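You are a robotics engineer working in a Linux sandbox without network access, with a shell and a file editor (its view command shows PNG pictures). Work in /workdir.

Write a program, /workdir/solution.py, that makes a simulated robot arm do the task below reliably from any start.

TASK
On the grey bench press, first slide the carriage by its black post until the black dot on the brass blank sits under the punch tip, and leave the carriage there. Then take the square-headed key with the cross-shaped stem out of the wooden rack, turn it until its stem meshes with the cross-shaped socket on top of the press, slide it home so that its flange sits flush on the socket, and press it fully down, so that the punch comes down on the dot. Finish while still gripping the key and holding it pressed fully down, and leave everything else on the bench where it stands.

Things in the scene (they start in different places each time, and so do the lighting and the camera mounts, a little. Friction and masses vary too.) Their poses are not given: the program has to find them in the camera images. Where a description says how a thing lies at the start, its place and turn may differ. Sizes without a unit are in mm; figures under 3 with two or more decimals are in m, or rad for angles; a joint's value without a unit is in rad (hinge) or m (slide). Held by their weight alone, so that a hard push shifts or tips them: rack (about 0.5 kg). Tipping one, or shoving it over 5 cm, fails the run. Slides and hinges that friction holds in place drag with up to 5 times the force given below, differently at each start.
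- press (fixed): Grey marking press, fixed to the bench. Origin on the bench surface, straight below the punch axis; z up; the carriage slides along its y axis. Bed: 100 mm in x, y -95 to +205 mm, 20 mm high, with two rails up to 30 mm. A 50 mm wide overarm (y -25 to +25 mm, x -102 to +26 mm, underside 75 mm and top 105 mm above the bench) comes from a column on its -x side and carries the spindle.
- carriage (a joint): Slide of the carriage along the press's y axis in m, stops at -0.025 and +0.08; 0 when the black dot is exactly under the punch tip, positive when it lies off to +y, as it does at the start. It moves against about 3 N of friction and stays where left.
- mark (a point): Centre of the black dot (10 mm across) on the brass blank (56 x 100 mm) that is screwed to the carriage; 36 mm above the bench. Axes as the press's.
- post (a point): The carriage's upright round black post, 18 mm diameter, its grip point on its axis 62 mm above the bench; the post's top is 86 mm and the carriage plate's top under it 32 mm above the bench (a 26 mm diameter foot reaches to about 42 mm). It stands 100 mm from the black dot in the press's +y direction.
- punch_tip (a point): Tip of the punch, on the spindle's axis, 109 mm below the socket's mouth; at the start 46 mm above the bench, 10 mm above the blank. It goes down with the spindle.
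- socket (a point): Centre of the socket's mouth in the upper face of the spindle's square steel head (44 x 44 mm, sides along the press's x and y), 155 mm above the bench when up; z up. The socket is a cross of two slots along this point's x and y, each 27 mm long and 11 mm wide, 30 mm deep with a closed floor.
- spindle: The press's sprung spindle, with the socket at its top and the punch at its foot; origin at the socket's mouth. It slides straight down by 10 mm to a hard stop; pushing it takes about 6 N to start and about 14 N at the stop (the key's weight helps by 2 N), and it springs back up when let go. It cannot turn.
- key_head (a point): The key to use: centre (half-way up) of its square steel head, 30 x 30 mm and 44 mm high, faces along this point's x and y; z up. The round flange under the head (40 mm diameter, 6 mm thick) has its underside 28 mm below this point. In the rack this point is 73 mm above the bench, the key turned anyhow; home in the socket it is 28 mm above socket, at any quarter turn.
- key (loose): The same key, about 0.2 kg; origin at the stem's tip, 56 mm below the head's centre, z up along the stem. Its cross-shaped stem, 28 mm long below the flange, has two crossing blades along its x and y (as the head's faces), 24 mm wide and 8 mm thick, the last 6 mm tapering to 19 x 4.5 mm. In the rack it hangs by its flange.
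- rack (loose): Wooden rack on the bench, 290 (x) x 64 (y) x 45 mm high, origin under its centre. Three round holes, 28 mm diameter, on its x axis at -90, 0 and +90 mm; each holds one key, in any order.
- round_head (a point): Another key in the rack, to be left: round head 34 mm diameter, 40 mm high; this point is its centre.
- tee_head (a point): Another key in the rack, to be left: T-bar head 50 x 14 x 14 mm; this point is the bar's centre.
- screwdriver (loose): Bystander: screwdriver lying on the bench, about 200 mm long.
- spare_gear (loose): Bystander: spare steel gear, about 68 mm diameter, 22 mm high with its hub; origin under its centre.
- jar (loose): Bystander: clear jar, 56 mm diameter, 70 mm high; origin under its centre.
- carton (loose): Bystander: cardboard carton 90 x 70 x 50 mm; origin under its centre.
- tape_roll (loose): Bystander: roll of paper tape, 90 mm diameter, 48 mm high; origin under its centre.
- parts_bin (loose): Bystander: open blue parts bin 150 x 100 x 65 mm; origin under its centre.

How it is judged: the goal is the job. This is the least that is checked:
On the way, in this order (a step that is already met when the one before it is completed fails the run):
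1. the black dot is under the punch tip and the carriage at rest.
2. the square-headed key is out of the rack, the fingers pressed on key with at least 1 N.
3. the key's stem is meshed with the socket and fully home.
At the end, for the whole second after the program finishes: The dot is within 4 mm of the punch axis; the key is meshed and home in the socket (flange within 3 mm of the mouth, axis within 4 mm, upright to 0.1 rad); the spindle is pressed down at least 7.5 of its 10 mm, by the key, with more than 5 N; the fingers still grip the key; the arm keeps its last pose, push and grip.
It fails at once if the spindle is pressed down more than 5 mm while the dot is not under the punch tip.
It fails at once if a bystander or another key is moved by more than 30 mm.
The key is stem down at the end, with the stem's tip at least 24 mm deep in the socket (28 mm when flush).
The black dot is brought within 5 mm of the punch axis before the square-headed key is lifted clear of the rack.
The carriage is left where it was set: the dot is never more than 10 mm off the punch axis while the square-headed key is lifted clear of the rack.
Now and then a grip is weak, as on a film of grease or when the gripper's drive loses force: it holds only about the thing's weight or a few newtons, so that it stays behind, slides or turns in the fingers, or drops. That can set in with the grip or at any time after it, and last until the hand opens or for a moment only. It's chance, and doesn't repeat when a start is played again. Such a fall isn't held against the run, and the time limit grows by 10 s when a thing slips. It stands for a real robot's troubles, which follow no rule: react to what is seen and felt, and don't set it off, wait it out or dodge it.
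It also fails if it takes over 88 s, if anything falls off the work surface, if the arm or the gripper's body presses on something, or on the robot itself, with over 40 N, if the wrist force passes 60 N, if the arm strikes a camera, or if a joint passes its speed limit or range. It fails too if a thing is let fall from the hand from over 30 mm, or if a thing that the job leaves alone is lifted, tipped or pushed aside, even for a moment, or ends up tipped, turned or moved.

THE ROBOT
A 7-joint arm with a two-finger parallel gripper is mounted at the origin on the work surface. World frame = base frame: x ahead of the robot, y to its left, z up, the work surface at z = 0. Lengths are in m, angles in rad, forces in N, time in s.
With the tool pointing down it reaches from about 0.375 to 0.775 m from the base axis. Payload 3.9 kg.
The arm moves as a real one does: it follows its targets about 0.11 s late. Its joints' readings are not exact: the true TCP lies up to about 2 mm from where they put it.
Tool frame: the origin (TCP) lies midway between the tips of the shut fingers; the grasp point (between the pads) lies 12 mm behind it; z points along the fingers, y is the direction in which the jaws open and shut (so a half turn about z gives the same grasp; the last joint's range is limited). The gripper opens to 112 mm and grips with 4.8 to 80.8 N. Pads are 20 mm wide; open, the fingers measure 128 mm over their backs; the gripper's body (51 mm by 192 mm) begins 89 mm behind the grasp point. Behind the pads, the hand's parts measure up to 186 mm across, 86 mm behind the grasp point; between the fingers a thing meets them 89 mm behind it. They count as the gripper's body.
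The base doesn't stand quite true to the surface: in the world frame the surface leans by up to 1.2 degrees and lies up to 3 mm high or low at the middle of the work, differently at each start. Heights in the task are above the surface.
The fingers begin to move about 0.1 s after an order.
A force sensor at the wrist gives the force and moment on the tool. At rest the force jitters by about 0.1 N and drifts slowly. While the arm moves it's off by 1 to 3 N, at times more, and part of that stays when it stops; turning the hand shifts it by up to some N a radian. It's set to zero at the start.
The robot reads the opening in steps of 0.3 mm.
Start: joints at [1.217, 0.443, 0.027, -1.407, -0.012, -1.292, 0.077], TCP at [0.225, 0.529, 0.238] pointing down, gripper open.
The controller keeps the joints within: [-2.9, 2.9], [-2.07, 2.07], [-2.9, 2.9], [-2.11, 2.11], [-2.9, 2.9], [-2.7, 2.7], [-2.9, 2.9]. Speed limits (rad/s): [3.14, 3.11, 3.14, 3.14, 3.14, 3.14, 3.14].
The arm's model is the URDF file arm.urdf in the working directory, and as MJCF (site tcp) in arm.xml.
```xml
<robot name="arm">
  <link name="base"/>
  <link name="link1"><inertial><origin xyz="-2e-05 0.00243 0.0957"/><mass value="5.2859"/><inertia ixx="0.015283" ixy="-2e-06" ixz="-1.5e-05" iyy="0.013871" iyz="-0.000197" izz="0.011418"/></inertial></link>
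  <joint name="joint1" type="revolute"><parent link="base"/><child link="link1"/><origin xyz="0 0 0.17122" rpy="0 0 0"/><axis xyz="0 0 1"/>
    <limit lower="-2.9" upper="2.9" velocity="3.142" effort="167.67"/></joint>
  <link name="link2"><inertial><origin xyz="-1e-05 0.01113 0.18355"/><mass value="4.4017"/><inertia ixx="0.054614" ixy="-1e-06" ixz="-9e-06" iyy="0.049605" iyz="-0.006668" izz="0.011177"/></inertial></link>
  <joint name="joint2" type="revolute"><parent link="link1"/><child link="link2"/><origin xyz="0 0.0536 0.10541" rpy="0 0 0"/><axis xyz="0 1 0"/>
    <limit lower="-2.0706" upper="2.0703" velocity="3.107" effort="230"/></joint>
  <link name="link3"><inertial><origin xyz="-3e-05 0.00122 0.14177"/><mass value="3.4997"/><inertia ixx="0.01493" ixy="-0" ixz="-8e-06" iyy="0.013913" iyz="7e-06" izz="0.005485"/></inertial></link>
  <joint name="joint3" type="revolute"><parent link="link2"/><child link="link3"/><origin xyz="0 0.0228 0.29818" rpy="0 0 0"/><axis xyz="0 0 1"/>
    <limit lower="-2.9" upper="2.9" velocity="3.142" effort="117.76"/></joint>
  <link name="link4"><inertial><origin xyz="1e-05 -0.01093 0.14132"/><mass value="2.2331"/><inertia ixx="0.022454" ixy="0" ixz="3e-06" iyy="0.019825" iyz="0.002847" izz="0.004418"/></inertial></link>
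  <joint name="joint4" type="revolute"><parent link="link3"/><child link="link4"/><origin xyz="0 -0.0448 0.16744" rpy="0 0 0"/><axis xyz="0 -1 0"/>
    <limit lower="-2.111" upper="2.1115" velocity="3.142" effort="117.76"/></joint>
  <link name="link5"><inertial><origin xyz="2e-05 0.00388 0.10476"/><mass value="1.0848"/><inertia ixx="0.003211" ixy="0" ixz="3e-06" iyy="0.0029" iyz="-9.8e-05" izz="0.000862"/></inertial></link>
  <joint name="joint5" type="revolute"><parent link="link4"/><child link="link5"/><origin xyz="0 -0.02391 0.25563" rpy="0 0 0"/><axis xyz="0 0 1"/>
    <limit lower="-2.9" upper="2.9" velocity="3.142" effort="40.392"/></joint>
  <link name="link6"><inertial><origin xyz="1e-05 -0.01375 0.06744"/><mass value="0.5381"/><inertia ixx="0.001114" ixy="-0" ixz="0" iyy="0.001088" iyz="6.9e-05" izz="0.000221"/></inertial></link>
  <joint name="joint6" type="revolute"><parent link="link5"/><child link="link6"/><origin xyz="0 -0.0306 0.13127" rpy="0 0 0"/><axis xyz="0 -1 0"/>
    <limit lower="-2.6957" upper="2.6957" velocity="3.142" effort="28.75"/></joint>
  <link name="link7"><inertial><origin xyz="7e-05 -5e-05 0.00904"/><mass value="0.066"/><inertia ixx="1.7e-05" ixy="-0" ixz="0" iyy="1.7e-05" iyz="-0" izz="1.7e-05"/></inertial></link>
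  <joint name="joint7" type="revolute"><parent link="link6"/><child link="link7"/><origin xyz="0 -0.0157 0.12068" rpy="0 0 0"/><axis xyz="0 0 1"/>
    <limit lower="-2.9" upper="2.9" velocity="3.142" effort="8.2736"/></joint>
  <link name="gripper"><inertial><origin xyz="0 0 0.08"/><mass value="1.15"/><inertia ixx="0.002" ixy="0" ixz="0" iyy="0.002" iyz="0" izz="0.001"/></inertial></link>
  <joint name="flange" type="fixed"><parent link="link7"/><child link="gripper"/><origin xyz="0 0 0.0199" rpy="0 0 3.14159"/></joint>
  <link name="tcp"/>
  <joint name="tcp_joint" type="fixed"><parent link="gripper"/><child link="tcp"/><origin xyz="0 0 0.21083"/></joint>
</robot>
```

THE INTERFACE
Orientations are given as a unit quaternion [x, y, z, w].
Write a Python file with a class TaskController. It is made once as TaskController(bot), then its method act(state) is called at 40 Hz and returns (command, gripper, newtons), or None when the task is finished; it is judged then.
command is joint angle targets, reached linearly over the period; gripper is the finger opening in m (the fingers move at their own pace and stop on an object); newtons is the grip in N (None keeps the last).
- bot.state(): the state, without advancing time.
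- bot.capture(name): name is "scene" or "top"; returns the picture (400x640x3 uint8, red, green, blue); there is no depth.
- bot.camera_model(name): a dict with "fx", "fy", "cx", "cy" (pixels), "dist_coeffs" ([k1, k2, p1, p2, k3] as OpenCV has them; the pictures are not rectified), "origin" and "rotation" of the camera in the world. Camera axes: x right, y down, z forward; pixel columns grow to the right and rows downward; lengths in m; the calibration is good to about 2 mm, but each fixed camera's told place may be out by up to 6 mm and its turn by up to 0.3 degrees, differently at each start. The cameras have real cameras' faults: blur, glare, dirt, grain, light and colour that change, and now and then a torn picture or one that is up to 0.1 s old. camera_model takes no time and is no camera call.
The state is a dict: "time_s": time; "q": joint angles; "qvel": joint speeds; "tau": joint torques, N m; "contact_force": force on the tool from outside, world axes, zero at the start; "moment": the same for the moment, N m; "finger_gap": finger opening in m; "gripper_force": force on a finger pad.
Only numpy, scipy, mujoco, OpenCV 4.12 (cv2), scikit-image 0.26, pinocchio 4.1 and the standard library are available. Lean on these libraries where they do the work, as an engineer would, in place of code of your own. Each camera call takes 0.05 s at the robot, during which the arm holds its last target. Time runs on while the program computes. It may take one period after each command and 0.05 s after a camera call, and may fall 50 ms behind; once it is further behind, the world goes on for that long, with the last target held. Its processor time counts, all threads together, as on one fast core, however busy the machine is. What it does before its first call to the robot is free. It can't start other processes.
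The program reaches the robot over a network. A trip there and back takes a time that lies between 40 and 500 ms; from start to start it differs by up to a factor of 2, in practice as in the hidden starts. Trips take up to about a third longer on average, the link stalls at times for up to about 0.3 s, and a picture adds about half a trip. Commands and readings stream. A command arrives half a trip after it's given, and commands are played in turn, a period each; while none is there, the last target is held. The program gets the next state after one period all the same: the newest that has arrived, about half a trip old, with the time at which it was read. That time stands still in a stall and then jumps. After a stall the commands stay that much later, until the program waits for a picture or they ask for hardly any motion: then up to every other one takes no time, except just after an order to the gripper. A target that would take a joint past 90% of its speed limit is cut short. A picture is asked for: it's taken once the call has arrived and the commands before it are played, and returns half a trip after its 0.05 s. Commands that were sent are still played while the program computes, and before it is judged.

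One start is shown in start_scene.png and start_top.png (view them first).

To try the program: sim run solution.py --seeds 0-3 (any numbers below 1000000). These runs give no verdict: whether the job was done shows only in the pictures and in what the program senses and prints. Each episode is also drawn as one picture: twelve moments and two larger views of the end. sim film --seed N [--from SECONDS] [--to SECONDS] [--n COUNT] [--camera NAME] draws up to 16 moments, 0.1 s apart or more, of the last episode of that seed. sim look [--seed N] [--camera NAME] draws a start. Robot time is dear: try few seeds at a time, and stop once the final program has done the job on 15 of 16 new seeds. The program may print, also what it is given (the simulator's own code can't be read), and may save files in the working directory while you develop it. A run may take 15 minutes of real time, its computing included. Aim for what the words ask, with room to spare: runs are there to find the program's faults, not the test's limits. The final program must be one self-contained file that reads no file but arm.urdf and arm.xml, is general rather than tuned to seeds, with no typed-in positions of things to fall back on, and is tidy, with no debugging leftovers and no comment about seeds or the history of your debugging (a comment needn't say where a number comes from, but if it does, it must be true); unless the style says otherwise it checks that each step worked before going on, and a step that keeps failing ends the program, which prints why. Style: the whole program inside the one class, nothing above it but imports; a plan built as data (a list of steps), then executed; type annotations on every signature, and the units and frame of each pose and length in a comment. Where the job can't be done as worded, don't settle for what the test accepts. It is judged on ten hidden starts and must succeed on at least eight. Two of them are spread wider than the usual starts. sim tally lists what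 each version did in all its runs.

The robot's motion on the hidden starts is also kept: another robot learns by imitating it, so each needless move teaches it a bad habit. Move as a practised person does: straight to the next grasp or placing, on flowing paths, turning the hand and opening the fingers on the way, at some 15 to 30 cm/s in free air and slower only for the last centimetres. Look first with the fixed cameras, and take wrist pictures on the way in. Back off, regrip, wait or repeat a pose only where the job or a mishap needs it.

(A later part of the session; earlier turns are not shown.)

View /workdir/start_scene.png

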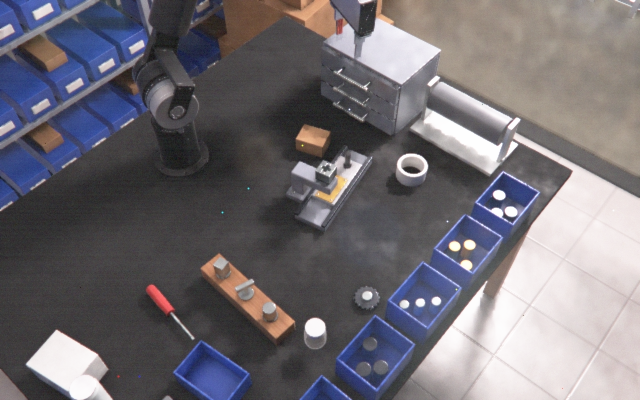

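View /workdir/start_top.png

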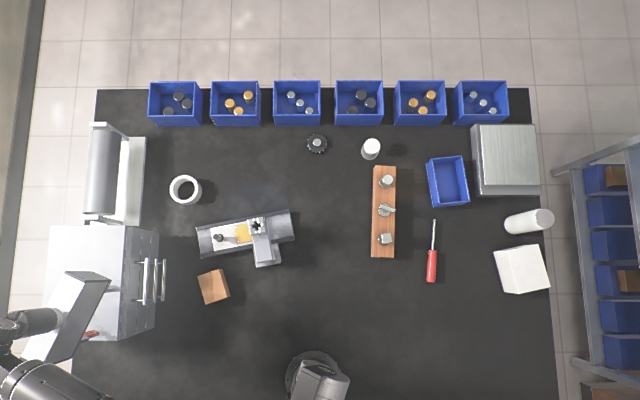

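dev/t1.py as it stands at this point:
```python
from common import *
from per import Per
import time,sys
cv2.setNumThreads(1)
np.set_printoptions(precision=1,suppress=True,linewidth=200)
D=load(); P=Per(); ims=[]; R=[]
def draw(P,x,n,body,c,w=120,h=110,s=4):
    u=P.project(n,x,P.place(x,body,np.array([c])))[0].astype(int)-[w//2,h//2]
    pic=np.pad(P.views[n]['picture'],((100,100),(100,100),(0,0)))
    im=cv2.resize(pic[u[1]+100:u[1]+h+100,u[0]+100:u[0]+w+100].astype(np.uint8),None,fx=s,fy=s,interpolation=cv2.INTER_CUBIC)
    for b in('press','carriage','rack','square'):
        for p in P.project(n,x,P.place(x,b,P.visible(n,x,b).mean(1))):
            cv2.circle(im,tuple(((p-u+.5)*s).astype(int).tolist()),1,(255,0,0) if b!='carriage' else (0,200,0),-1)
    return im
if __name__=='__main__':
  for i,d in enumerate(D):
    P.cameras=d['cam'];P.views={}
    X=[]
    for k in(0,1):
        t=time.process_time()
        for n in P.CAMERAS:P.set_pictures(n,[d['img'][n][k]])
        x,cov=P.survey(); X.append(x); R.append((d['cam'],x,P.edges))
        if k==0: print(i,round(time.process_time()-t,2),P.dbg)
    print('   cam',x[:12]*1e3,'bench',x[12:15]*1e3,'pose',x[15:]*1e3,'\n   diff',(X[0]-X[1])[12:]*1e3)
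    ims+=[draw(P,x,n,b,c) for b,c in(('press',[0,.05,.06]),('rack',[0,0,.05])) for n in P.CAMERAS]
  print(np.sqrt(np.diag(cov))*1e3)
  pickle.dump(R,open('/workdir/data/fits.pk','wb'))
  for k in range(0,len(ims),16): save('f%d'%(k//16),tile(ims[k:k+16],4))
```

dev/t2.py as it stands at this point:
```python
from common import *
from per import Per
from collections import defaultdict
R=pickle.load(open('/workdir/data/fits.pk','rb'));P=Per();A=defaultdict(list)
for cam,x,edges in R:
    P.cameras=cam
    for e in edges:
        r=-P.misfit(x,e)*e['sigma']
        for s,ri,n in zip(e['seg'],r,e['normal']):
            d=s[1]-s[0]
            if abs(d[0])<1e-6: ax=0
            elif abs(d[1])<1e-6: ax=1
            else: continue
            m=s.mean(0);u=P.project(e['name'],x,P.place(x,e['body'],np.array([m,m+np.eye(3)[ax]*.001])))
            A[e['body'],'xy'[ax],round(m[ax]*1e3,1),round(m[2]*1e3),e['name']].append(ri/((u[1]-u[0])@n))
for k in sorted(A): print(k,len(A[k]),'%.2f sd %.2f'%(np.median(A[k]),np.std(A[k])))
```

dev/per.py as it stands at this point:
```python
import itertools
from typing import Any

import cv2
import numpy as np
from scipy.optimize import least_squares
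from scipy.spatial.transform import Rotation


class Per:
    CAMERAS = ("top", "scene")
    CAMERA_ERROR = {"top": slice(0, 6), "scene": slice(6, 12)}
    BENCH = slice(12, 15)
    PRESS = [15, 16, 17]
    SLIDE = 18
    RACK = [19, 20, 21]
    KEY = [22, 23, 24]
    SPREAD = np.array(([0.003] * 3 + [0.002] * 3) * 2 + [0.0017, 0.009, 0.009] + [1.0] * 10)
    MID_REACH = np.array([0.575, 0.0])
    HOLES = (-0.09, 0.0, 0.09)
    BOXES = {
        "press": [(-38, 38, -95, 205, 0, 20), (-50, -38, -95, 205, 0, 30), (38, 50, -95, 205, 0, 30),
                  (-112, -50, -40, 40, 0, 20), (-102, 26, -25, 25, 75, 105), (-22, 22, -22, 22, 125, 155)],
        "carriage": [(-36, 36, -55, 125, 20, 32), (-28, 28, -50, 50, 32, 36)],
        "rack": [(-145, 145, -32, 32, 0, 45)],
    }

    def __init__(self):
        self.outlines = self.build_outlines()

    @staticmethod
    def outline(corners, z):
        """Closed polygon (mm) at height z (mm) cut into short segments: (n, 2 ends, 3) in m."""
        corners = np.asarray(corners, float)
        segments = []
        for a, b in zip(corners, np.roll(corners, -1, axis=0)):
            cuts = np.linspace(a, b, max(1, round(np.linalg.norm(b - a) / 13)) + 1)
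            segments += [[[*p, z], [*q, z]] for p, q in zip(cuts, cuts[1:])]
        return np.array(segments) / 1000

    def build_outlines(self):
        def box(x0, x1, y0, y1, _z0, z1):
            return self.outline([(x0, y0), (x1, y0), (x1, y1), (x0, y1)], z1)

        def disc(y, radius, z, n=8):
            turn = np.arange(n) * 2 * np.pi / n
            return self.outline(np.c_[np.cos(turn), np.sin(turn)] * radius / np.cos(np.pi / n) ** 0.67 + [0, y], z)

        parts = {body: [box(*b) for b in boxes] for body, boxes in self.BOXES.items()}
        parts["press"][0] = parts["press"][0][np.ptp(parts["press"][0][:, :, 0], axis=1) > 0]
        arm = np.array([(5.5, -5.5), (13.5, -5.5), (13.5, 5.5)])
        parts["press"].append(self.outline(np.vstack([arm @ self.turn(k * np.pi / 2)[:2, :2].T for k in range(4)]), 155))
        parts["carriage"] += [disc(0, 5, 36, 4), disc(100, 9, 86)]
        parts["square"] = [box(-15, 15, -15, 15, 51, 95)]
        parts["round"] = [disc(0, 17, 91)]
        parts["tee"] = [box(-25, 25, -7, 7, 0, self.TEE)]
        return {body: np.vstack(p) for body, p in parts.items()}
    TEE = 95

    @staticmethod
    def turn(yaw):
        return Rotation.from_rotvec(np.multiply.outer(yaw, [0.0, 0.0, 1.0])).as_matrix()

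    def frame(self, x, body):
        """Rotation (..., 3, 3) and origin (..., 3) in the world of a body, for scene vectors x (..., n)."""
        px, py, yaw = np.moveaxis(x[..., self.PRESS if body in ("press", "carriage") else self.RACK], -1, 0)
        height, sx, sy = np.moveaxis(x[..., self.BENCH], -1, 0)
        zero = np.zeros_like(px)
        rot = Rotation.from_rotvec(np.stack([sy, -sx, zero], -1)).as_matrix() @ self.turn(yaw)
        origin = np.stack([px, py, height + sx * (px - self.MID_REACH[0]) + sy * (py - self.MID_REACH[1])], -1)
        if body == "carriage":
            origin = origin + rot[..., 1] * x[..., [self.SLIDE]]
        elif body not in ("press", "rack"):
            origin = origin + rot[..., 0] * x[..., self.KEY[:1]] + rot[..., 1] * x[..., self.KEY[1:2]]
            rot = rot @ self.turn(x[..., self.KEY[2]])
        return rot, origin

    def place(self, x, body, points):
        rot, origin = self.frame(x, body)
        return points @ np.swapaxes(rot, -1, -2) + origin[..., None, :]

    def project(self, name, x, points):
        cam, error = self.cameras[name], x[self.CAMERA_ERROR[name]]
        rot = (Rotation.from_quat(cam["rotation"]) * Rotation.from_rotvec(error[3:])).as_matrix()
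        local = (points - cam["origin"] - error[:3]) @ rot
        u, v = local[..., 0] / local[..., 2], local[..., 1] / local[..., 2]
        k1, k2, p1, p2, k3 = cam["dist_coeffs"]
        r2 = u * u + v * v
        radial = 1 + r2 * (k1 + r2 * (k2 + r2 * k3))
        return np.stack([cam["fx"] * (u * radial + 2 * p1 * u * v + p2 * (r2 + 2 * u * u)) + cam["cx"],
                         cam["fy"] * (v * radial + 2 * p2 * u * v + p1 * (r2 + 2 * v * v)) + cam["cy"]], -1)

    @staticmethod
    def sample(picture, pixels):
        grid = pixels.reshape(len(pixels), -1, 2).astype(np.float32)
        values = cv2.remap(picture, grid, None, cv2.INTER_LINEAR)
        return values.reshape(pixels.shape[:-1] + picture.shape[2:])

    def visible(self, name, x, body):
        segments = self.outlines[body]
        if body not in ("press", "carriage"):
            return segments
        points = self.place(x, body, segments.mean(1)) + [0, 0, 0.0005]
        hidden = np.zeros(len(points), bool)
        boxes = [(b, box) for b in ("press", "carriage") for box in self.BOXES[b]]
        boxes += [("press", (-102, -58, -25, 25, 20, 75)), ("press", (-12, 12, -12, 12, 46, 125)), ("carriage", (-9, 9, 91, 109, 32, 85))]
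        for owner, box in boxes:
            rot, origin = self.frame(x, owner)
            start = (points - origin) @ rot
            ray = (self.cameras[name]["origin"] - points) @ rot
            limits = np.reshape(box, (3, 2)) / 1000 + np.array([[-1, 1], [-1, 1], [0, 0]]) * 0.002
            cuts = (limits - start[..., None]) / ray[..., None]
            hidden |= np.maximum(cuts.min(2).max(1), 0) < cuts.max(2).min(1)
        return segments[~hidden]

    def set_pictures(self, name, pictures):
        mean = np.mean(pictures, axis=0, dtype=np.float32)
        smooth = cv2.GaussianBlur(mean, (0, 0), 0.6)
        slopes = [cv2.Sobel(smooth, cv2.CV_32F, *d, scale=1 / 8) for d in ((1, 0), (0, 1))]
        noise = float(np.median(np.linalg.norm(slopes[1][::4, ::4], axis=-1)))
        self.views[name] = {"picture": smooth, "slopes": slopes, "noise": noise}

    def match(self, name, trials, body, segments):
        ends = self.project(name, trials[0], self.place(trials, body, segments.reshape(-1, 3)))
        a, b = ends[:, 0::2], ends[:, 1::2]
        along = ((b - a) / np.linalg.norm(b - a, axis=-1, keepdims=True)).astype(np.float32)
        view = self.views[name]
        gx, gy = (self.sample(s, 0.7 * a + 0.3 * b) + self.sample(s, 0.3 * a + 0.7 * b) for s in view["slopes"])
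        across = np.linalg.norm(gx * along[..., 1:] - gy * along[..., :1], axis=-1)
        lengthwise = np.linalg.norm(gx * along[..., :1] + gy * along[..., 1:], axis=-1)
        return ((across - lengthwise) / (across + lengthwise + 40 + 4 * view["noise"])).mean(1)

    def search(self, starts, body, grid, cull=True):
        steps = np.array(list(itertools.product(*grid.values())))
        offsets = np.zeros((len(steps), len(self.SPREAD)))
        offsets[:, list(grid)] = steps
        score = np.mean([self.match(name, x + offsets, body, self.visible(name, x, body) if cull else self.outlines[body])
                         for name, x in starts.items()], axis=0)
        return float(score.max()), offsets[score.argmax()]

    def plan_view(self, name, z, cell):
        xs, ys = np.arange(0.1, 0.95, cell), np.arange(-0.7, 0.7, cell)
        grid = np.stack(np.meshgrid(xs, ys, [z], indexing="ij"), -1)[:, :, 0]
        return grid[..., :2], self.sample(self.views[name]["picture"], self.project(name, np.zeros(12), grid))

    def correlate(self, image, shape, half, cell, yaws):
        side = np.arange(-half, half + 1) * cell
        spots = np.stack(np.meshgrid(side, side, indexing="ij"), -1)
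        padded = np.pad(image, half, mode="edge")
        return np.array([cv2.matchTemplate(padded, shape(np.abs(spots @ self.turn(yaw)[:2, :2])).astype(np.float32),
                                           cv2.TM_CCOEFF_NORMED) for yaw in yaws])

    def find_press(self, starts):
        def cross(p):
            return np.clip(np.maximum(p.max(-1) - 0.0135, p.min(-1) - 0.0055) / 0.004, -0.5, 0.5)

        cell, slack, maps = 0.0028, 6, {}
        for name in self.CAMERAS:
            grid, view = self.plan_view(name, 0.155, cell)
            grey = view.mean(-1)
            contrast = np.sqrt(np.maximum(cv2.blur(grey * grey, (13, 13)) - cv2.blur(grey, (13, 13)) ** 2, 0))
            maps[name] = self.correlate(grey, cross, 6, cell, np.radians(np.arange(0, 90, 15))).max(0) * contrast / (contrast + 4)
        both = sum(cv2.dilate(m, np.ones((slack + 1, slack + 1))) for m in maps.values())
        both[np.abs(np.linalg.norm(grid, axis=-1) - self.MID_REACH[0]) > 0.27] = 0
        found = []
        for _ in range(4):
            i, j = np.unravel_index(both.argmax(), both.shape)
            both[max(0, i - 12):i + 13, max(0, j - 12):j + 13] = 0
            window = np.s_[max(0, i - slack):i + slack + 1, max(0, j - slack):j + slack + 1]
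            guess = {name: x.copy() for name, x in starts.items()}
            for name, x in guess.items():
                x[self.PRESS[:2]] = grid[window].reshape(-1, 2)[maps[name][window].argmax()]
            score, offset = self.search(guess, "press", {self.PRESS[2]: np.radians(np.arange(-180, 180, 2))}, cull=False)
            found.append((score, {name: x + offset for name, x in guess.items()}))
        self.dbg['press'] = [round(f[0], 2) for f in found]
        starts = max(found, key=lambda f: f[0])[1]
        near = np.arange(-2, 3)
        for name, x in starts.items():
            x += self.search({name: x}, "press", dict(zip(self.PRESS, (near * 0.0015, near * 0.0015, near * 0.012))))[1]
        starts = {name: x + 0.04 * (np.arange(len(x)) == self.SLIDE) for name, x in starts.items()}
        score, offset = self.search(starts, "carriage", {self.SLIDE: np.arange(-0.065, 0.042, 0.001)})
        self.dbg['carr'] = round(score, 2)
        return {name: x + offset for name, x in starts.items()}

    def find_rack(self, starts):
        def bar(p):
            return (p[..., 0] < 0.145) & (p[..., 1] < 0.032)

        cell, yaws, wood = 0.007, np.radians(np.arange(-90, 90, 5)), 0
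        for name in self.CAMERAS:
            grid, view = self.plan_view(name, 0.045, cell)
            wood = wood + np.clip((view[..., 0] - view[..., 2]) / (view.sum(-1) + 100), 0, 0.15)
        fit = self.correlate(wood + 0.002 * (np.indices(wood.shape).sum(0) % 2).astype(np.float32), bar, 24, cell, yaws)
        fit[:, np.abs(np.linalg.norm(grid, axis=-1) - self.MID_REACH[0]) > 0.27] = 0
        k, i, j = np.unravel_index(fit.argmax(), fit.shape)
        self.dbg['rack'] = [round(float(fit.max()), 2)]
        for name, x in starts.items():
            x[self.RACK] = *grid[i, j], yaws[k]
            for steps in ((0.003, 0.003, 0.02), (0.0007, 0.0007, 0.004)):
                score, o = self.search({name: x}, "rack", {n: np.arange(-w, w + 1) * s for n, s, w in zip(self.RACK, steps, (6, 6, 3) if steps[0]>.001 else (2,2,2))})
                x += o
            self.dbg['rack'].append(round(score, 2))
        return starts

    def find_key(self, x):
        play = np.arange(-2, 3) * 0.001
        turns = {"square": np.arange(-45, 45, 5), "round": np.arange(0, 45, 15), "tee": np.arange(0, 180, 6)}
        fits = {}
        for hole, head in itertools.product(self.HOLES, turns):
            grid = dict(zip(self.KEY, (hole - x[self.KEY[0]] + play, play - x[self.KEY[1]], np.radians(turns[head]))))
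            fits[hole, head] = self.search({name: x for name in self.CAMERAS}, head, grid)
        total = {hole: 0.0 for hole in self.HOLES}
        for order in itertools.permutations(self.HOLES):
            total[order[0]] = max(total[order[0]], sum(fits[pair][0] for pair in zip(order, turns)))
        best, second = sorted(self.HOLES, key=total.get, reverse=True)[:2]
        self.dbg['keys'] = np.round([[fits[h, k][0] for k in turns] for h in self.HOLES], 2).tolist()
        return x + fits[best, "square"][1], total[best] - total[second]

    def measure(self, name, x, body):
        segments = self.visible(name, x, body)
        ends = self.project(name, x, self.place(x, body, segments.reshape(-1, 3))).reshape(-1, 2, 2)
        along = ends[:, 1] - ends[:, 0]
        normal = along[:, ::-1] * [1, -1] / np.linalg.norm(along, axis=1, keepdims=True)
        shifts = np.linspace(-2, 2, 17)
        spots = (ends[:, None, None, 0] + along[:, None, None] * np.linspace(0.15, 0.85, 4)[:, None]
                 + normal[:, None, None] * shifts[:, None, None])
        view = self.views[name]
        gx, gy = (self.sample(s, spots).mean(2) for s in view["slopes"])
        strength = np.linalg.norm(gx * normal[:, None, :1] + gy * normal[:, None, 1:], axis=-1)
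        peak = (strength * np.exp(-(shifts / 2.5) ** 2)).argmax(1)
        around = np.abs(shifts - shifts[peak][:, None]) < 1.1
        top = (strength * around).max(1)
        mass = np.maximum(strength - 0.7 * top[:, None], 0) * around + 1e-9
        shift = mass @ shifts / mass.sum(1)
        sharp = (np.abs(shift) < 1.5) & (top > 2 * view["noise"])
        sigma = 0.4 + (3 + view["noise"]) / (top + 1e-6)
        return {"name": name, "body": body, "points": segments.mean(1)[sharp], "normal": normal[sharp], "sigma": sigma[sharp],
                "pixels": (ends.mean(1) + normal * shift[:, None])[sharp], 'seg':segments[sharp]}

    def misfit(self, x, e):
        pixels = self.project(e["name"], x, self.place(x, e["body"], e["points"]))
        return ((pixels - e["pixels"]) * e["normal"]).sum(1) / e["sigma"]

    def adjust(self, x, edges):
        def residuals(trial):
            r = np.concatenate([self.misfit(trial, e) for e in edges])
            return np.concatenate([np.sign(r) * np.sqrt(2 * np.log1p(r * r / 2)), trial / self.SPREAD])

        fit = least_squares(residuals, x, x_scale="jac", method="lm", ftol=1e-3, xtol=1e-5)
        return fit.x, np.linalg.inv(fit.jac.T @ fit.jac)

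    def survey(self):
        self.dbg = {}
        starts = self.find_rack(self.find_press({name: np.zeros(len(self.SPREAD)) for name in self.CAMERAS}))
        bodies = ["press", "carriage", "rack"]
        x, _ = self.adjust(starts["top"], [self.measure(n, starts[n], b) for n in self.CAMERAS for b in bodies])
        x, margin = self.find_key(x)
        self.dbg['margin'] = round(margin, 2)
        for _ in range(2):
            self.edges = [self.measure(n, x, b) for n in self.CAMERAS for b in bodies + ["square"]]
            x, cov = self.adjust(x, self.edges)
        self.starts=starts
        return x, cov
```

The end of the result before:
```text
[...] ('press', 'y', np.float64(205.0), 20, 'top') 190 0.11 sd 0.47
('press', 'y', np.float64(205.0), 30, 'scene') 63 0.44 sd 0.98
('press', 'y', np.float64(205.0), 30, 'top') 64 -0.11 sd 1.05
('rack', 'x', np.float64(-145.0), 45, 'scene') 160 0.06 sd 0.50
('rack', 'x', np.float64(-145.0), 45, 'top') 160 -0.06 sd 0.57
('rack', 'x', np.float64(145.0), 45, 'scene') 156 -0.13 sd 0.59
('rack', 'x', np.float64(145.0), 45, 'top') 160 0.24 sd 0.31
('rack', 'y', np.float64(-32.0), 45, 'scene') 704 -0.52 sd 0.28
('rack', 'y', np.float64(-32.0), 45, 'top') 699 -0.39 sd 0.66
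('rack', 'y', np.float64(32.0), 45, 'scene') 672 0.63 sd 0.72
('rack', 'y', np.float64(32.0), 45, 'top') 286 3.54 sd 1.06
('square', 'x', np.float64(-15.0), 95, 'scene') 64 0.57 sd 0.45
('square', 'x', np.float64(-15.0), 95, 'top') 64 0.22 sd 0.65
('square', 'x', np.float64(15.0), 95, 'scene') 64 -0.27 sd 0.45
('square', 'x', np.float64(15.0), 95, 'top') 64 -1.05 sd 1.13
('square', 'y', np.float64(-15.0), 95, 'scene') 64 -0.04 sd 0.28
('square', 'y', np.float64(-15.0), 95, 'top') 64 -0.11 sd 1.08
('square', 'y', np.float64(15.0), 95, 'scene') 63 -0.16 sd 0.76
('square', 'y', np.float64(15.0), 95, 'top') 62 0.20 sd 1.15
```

```bash
cd /workdir/dev; python - <<'E'
s=open('per.py').read()
s=s.replace("(-36, 36, -55, 125, 20, 32)","(-37.5, 37.5, -52, 125, 20, 32)").replace("(-102, 26, -25, 25, 75, 105)","(-101, 25.5, -24.3, 24.3, 75, 105)")
s=s.replace('''        parts["press"][0] = parts["press"][0][np.ptp(parts["press"][0][:, :, 0], axis=1) > 0]
''','''        parts["press"] = [p[~np.isclose(np.abs(p[:, :, 0]), 0.038).all(1)] for p in parts["press"]]
''')
s=s.replace("arm = np.array([(5.5, -5.5), (13.5, -5.5), (13.5, 5.5)])","arm = np.array([(5, -5), (12.5, -5), (12.5, 5)])")
s=s.replace('''        if body not in ("press", "carriage"):
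            return segments
''','''        if body == "rack":
            rot, origin = self.frame(x, body)
            eye = (self.cameras[name]["origin"] - origin) @ rot
            along = segments[:, 1] - segments[:, 0]
            facing = np.cross(eye - segments[:, 0], along)[:, 2] / np.linalg.norm(along, axis=1) / eye[2]
            return segments[(facing < 0.02) | (facing > 0.3)]
        if body not in ("press", "carriage"):
            return segments
''')
open('per.py','w').write(s)
E
export OMP_NUM_THREADS=1 OPENBLAS_NUM_THREADS=1; python t1.py | grep -v diff | cut -c1-230; python t2.py | grep -v "'press'"
cat > x1.py <<'E'
import sys; sys.path.insert(0,'/workdir/dev')
import numpy as np, mujoco, pickle, time
from per import Per
from scipy.spatial.transform import Rotation
class TaskController(Per):
    def __init__(s,bot):
        super().__init__(); s.bot=bot
        s.m=mujoco.MjModel.from_xml_path('arm.xml'); s.d=mujoco.MjData(s.m)
        s.cameras={n:bot.camera_model(n) for n in s.CAMERAS}; s.views={}
        s.st=bot.state(); s.q=np.array(s.st['q']); s.p,R=s.fk(s.q); s.yaw=np.arctan2(R[1,1],R[0,1]); print(R,s.yaw)
        s.g=.112;s.f=20;s.log=[];s.tag='';s.gen=s.run();s.imgs=[]
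    def fk(s,q):
        s.d.qpos[:]=q;mujoco.mj_kinematics(s.m,s.d);mujoco.mj_comPos(s.m,s.d);return s.d.site_xpos[0].copy(),s.d.site_xmat[0].reshape(3,3).copy()
    def ik(s):
        Rt=s.turn(s.yaw)@np.array([[0,1,0],[1,0,0],[0,0,-1.]])
        J=np.zeros((6,7))
        for _ in range(3):
            p,R=s.fk(s.q);mujoco.mj_jacSite(s.m,s.d,J[:3],J[3:],0)
            e=np.r_[s.p-p,Rotation.from_matrix(Rt@R.T).as_rotvec()]
            s.q[[0,1,3,4,5,6]]+=np.linalg.solve(J[:,[0,1,3,4,5,6]],e)
    def act(s,st):
        s.st=st
        try: next(s.gen)
        except StopIteration:
            pickle.dump(dict(log=s.log,x=s.x,cam=s.cameras,imgs=s.imgs),open('/workdir/data/x_%d.pkl'%time.time_ns(),'wb'));return None
        s.ik();s.log.append(dict(st,p=s.p.copy(),pm=s.fk(st['q'])[0],Rm=s.fk(st['q'])[1],yaw=s.yaw,g=s.g,tag=s.tag,qc=s.q.copy()))
        return s.q.copy(),s.g,s.f
    def move(s,p,T,yaw=None,via=None):
        p0,y0=s.p.copy(),s.yaw; yaw=y0 if yaw is None else yaw; via=(p0+p)/2 if via is None else via
        n=int(T*40)
        for i in range(1,n+1):
            u=i/n;u=u**3*(10-15*u+6*u*u);s.p=(1-u)**2*p0+2*u*(1-u)*via+u*u*p;s.yaw=y0+(yaw-y0)*u;yield
    def wait(s,T):
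        for i in range(int(T*40)):yield
    def snap(s):
        s.imgs.append((s.tag,s.bot.capture('top'),s.bot.capture('scene')))
    def run(s):
        for n in s.CAMERAS:s.set_pictures(n,[s.bot.capture(n)])
        s.x,cov=s.survey();x=s.x
        R,_=s.frame(x,'press');post=s.place(x,'carriage',np.array([[0,.1,.056]]))[0]
        yaw=x[17];yaw+=np.round((s.yaw-yaw)/np.pi)*np.pi
        s.g=.05;s.tag='appr'
        yield from s.move(post+[0,0,.05],2,yaw,np.r_[post[:2],s.p[2]])
        yield from s.move(post,.7)
        s.tag='pre';yield from s.wait(.8)
        s.g=0;s.f=5;s.tag='close';yield from s.wait(1.5)
        sg=np.sign(s.st['contact_force']@R[:,0]);e=(s.st['finger_gap']-.018)/2
        print('gap',s.st['finger_gap'],s.st['contact_force'])
        s.tag='centre';yield from s.move(s.p+R[:,0]*sg*e,.4);yield from s.wait(.8)
        s.f=50;s.tag='firm';yield from s.wait(1)
        for k in(1,-2,1):
            s.tag='lean%d'%k;yield from s.move(s.p+R[:,0]*k*.001,.3);yield from s.wait(.8)
        s.tag='slide';yield from s.move(s.p-R[:,1]*x[18],1.2);s.tag='slid';yield from s.wait(.8);s.snap()
        s.g=.058;s.tag='open';yield from s.wait(.8)
        yield from s.move(s.p+[0,0,.14],1)
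        key=s.place(x,'square',np.array([[0,0,.060]]))[0];ky=x[21]+x[24];ky+=np.round((s.yaw-ky)/np.pi*2)*np.pi/2
        s.tag='tokey';yield from s.move(np.r_[key[:2],s.p[2]],1.5,ky);yield from s.move(key,1.2)
        s.tag='prek';yield from s.wait(.8);s.snap()
        s.g=0;s.f=5;s.tag='closek';yield from s.wait(1.2);s.f=50;s.tag='firmk';yield from s.wait(.8)
        s.tag='lift';yield from s.move(s.p+[0,0,.155],1.2)
        dx=(post-s.place(x,'carriage',np.array([[0,.1,.056]]))[0])+R[:,0]*sg*e
        sock=s.place(x,'press',np.array([[0,0,.155+.015+.028]]))[0]+dx
        s.tag='carry';yield from s.move(sock+[0,0,.01],1.5,yaw);s.tag='above';yield from s.wait(.8);s.snap()
        s.tag='ins';z0=s.p[2];f0=s.st['contact_force'].copy()
        while s.p[2]>z0-.055 and np.linalg.norm(s.st['contact_force']-f0)<20:
            s.p=s.p-[0,0,.008/40];yield
        s.tag='end';yield from s.wait(1);s.snap()
E
cd ..; sim run dev/x1.py --seeds 0-1
```

```text
0 2.18 {'press': [0.4, 0.06, 0.06, 0.06], 'carr': 0.41, 'rack': [0.77, 0.72, 0.6], 'keys': [[0.54, 0.46, 0.07], [0.2, 0.02, 0.45], [0.27, 0.47, 0.02]], 'margin': 0.28}
   cam [ 2.1 -2.9 -1.   1.2  0.6  0.3 -2.1  2.9  0.8  1.2 -0.2  0.1] bench [  0.1 -14.1   3.8] pose [ 422.6  156.   317.    38.7  610.7 -190.3   14.3  -89.3    0.8  509.9] 
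1 1.8 {'press': [0.26, 0.05, 0.03, 0.05], 'carr': 0.4, 'rack': [0.74, 0.65, 0.53], 'keys': [[0.14, 0.06, 0.41], [0.53, 0.49, 0.05], [0.32, 0.56, -0.0]], 'margin': 0.28}
   cam [-2.1  0.2 -1.7 -1.2 -0.3 -0.3  2.1 -0.1 -3.8 -3.1  1.   0.5] bench [ 1.8 -5.2 11.6] pose [ 539.7  134.6 -343.9   61.7  439.7 -246.2    9.8   -0.     0.5  676. ] 
2 1.57 {'press': [0.34, 0.04, 0.06, 0.04], 'carr': 0.46, 'rack': [0.8, 0.62, 0.6], 'keys': [[0.3, 0.52, 0.02], [0.51, 0.45, 0.06], [0.11, 0.01, 0.39]], 'margin': 0.29}
   cam [-1.2  1.  -5.  -0.7 -1.5 -1.5  1.1 -0.9 -0.  -1.5  0.2  1.9] bench [ 1.6 -0.9 12. ] pose [ 546.   131.1 -286.9   52.2  620.5 -267.4  -66.4   -0.     0.3 -418.4] 
3 1.78 {'press': [0.35, 0.06, 0.04, 0.03], 'carr': 0.46, 'rack': [0.77, 0.69, 0.55], 'keys': [[0.27, 0.52, 0.03], [0.1, 0.03, 0.56], [0.58, 0.53, 0.06]], 'margin': 0.31}
   cam [-0.4  0.2 -2.2 -0.2 -1.8 -1.5  0.4 -0.2  3.6  0.7 -0.1  2.4] bench [-0.5 13.4 -1. ] pose [ 520.9   33.9   55.6   29.3  471.8 -132.    73.5   89.7    1.1 -409.5] 
4 1.81 {'press': [0.38, 0.06, 0.03, 0.07], 'carr': 0.5, 'rack': [0.79, 0.7, 0.57], 'keys': [[0.2, 0.09, 0.43], [0.57, 0.5, 0.06], [0.34, 0.54, 0.02]], 'margin': 0.27}
   cam [-0.  -0.4  0.1  0.9 -1.3 -2.3 -0.   0.4 -3.6 -1.8  1.1  2.4] bench [  1.1 -16.9  -4.9] pose [ 554.8   81.6 -296.4   52.2  524.2 -114.6  111.7    0.3    1.4 -437. ] 
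5 1.94 {'press': [0.3, 0.07, 0.06, 0.03], 'carr': 0.28, 'rack': [0.75, 0.71, 0.53], 'keys': [[0.19, 0.11, 0.42], [0.3, 0.46, 0.05], [0.47, 0.37, 0.06]], 'margin': 0.26}
   cam [ 0.9 -1.6 -0.1  0.3  0.3 -2.4 -1.   1.6 -0.5 -0.2  1.5  2.2] bench [ 0.2 -6.6 15.4] pose [ 621.9  144.2 -153.8   26.8  487.2 -118.7 -135.2   89.1    1.3 -351.1] 
6 1.82 {'press': [0.36, 0.03, 0.07, 0.07], 'carr': 0.51, 'rack': [0.79, 0.65, 0.48], 'keys': [[0.52, 0.5, 0.07], [0.29, 0.59, 0.02], [0.14, 0.04, 0.48]], 'margin': 0.33}
   cam [ 1.3 -0.4 -4.1  0.9 -0.8 -0.1 -1.4  0.4 -1.6 -0.7 -1.   0.6] bench [  1.8 -12.2   1.1] pose [483.1 147.1 -84.5  69.8 604.1 -90.9  58.5 -89.3   0.8  70.2] 
7 1.7 {'press': [0.38, 0.03, 0.04, 0.05], 'carr': 0.51, 'rack': [0.78, 0.67, 0.65], 'keys': [[0.32, 0.62, -0.01], [0.57, 0.53, 0.06], [0.08, 0.0, 0.31]], 'margin': 0.33}
   cam [ 2.7 -0.5 -5.1  0.8 -1.3 -1.7 -2.7  0.5  4.8  2.1 -0.2  1.6] bench [ 0.1 -8.8 -6.9] pose [ 560.5   19.1  197.5   63.4  538.  -175.  -118.1    0.5    0.5 -390. ] 
8 1.61 {'press': [0.29, 0.07, 0.08, 0.04], 'carr': 0.36, 'rack': [0.75, 0.66, 0.6], 'keys': [[0.44, 0.36, 0.05], [0.25, 0.47, -0.0], [0.12, 0.0, 0.43]], 'margin': 0.3}
   cam [-1.1  0.2 -3.5 -0.7 -1.2 -0.8  1.  -0.2 -0.9 -1.5  0.9  0.9] bench [  1.4 -12.6  -6.2] pose [ 506.5  119.8  192.1   57.3  612.7 -141.2 -143.3  -89.2    0.2   26.3] 
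9 2.26 {'press': [0.33, 0.07, 0.09, 0.06], 'carr': 0.49, 'rack': [0.75, 0.64, 0.54], 'keys': [[0.56, 0.47, 0.06], [0.13, 0.02, 0.45], [0.32, 0.54, -0.0]], 'margin': 0.31}
   cam [ 0.4  0.2 -2.5 -0.6 -0.4  0.3 -0.4 -0.2 -2.3 -1.7 -0.8  0.1] bench [ 1.5  5.5 11. ] pose [ 623.    81.8 -192.8   38.7  514.8 -302.3   87.5  -89.7   -0.2   26.8] 
10 2.47 {'press': [0.37, 0.06, 0.03, 0.04], 'carr': 0.48, 'rack': [0.78, 0.71, 0.62], 'keys': [[0.16, 0.08, 0.41], [0.3, 0.49, 0.01], [0.5, 0.51, 0.05]], 'margin': 0.18}
   cam [ 1.4  1.9 -1.6  1.6 -0.7 -1.1 -1.5 -1.9 -0.7 -0.3 -1.3  0.9] bench [  0.8 -14.3   7.4] pose [ 598.1   46.9 -247.7   48.2  580.1 -209.4  -22.2   89.6    0.1  489.8] 
11 1.79 {'press': [0.35, 0.05, 0.03, 0.07], 'carr': 0.45, 'rack': [0.79, 0.67, 0.46], 'keys': [[0.32, 0.54, 0.06], [0.57, 0.45, 0.09], [0.15, 0.09, 0.5]], 'margin': 0.34}
   cam [ 2.8 -1.8 -4.7  0.7  1.2 -0.2 -2.8  1.7 -0.3  2.6 -0.1 -0.2] bench [  1.6   7.3 -11.7] pose [ 518.   186.9 -231.6   40.4  448.7  -95.   119.    -0.6    0.5  684.2] 
12 1.79 {'press': [0.32, 0.06, 0.02, 0.06], 'carr': 0.33, 'rack': [0.74, 0.62, 0.55], 'keys': [[0.12, 0.09, 0.44], [0.52, 0.43, 0.06], [0.22, 0.43, 0.02]], 'margin': 0.3}
   cam [-0.3 -1.  -0.8  0.3 -0.2 -0.9  0.3  1.   2.3  1.4  0.9  1. ] bench [-0.5 -2.1 -7.9] pose [ 457.1   35.1 -327.3   32.   428.4 -172.1  139.2   -0.1    0.4 -538.9] 
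13 1.68 {'press': [0.37, 0.03, 0.04, 0.03], 'carr': 0.38, 'rack': [0.75, 0.56, 0.55], 'keys': [[0.58, 0.5, 0.05], [0.31, 0.58, 0.01], [0.15, 0.07, 0.49]], 'margin': 0.34}
   cam [-0.5 -1.1 -3.7 -0.7 -0.  -0.4  0.4  1.1  1.9  0.2  1.1  0.3] bench [  0.6 -11.7   1.6] pose [ 608.8   28.7 -169.1   28.8  519.6 -261.5  121.6  -89.5   -0.   518.1] 
14 1.91 {'press': [0.35, 0.03, 0.04, 0.06], 'carr': 0.38, 'rack': [0.65, 0.68, 0.53], 'keys': [[0.1, 0.03, 0.44], [0.27, 0.53, 0.01], [0.47, 0.43, 0.07]], 'margin': 0.31}
   cam [ 0.3 -1.3 -1.7  0.4 -1.1  0.9 -0.3  1.2 -1.8 -0.7 -1.2  0.4] bench [ 1.1  6.5 -7.5] pose [ 632.2  144.9  253.7   53.7  417.6 -255.3   -6.7   90.     0.6 -629.9] 
15 1.94 {'press': [0.36, 0.05, 0.12, 0.06], 'carr': 0.38, 'rack': [0.76, 0.66, 0.51], 'keys': [[0.6, 0.55, 0.08], [0.3, 0.61, -0.01], [0.17, 0.03, 0.5]], 'margin': 0.35}
   cam [ 0.8 -0.5 -0.8  0.6  0.   0.7 -0.8  0.5  1.6  0.4 -1.2 -0.1] bench [-0.3 -3.7 14.3] pose [ 534.7  196.4 -318.4   50.9  523.1 -234.5  -13.8  -89.1   -0.   340.8] 
[ 2.5  2.5  1.7  1.7  1.7  1.6  2.5  2.5  2.1  1.5  1.5  1.6  1.5  2.7  2.2  2.9  2.9  2.3  0.5  2.9  2.9  3.   0.7  0.6 46.7]
('carriage', 'x', np.float64(-37.5), 32, 'scene') 202 -0.86 sd 1.32
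('carriage', 'x', np.float64(-37.5), 32, 'top') 348 0.28 sd 0.61
('carriage', 'x', np.float64(-28.0), 36, 'scene') 12 -1.00 sd 2.21
('carriage', 'x', np.float64(-28.0), 36, 'top') 94 -1.00 sd 0.71
('carriage', 'x', np.float64(28.0), 36, 'scene') 244 1.46 sd 1.06
('carriage', 'x', np.float64(28.0), 36, 'top') 48 0.52 sd 0.75
('carriage', 'x', np.float64(37.5), 32, 'scene') 446 -0.01 sd 0.46
('carriage', 'x', np.float64(37.5), 32, 'top') 340 0.36 sd 0.48
('carriage', 'y', np.float64(-52.0), 32, 'scene') 86 1.85 sd 1.37
('carriage', 'y', np.float64(-52.0), 32, 'top') 4 1.76 sd 0.91
('carriage', 'y', np.float64(-50.0), 36, 'scene') 72 -0.73 sd 1.02
('carriage', 'y', np.float64(-50.0), 36, 'top') 8 -0.11 sd 1.02
('carriage', 'y', np.float64(50.0), 36, 'scene') 107 -0.08 sd 1.72
('carriage', 'y', np.float64(50.0), 36, 'top') 121 -0.19 sd 1.69
('carriage', 'y', np.float64(125.0), 32, 'scene') 84 0.69 sd 1.40
('carriage', 'y', np.float64(125.0), 32, 'top') 148 0.29 sd 0.87
('rack', 'x', np.float64(-145.0), 45, 'scene') 160 -0.10 sd 0.46
('rack', 'x', np.float64(-145.0), 45, 'top') 60 0.05 sd 0.19
('rack', 'x', np.float64(145.0), 45, 'scene') 86 -0.19 sd 0.71
('rack', 'x', np.float64(145.0), 45, 'top') 160 0.17 sd 0.29
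('rack', 'y', np.float64(-32.0), 45, 'scene') 352 -0.45 sd 0.29
('rack', 'y', np.float64(-32.0), 45, 'top') 699 -0.17 sd 0.50
('rack', 'y', np.float64(32.0), 45, 'scene') 669 0.37 sd 0.82
('square', 'x', np.float64(-15.0), 95, 'scene') 64 0.56 sd 0.46
('square', 'x', np.float64(-15.0), 95, 'top') 64 0.16 sd 0.68
('square', 'x', np.float64(15.0), 95, 'scene') 64 -0.27 sd 0.44
('square', 'x', np.float64(15.0), 95, 'top') 64 -1.03 sd 1.13
('square', 'y', np.float64(-15.0), 95, 'scene') 64 -0.18 sd 0.30
('square', 'y', np.float64(-15.0), 95, 'top') 63 0.20 sd 0.92
('square', 'y', np.float64(15.0), 95, 'scene') 63 -0.24 sd 0.81
('square', 'y', np.float64(15.0), 95, 'top') 62 0.52 sd 1.18
seed 0: ran (36.65 s, 0.41 s of it while the program computed)
  peaks (forces smoothed over 0.04 s; joint_speed as a share of its limit): {'wrist_N': 50.98, 'joint_speed': 0.37}
  printed:
    [[ 3.91914226e-01  9.20001560e-01 -6.07720457e-04]
     [ 9.20000690e-01 -3.91914692e-01 -1.26653273e-03]
     [-1.40338666e-03 -6.27310445e-05 -9.99999013e-01]] -0.4027118568992034
    gap 0.017263 [-1.82359602  1.11456677  2.29244071]
seed 1: ran (37.08 s, 0.32 s of it while the program computed)
  peaks (forces smoothed over 0.04 s; joint_speed as a share of its limit): {'wrist_N': 48.07, 'joint_speed': 0.47}
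  printed:
    [[ 3.91890459e-01  9.20011682e-01 -6.10599058e-04]
     [ 9.20010827e-01 -3.91890929e-01 -1.25642188e-03]
     [-1.39521104e-03 -6.93779982e-05 -9.99999024e-01]] -0.4026860272563211
    gap 0.017263 [2.56479949 2.58452365 0.77924774]
seed 0 drawn, picture: /workdir/pics/film_18_0.png
seed 1 drawn, picture: /workdir/pics/film_18_1.png
2 run
```

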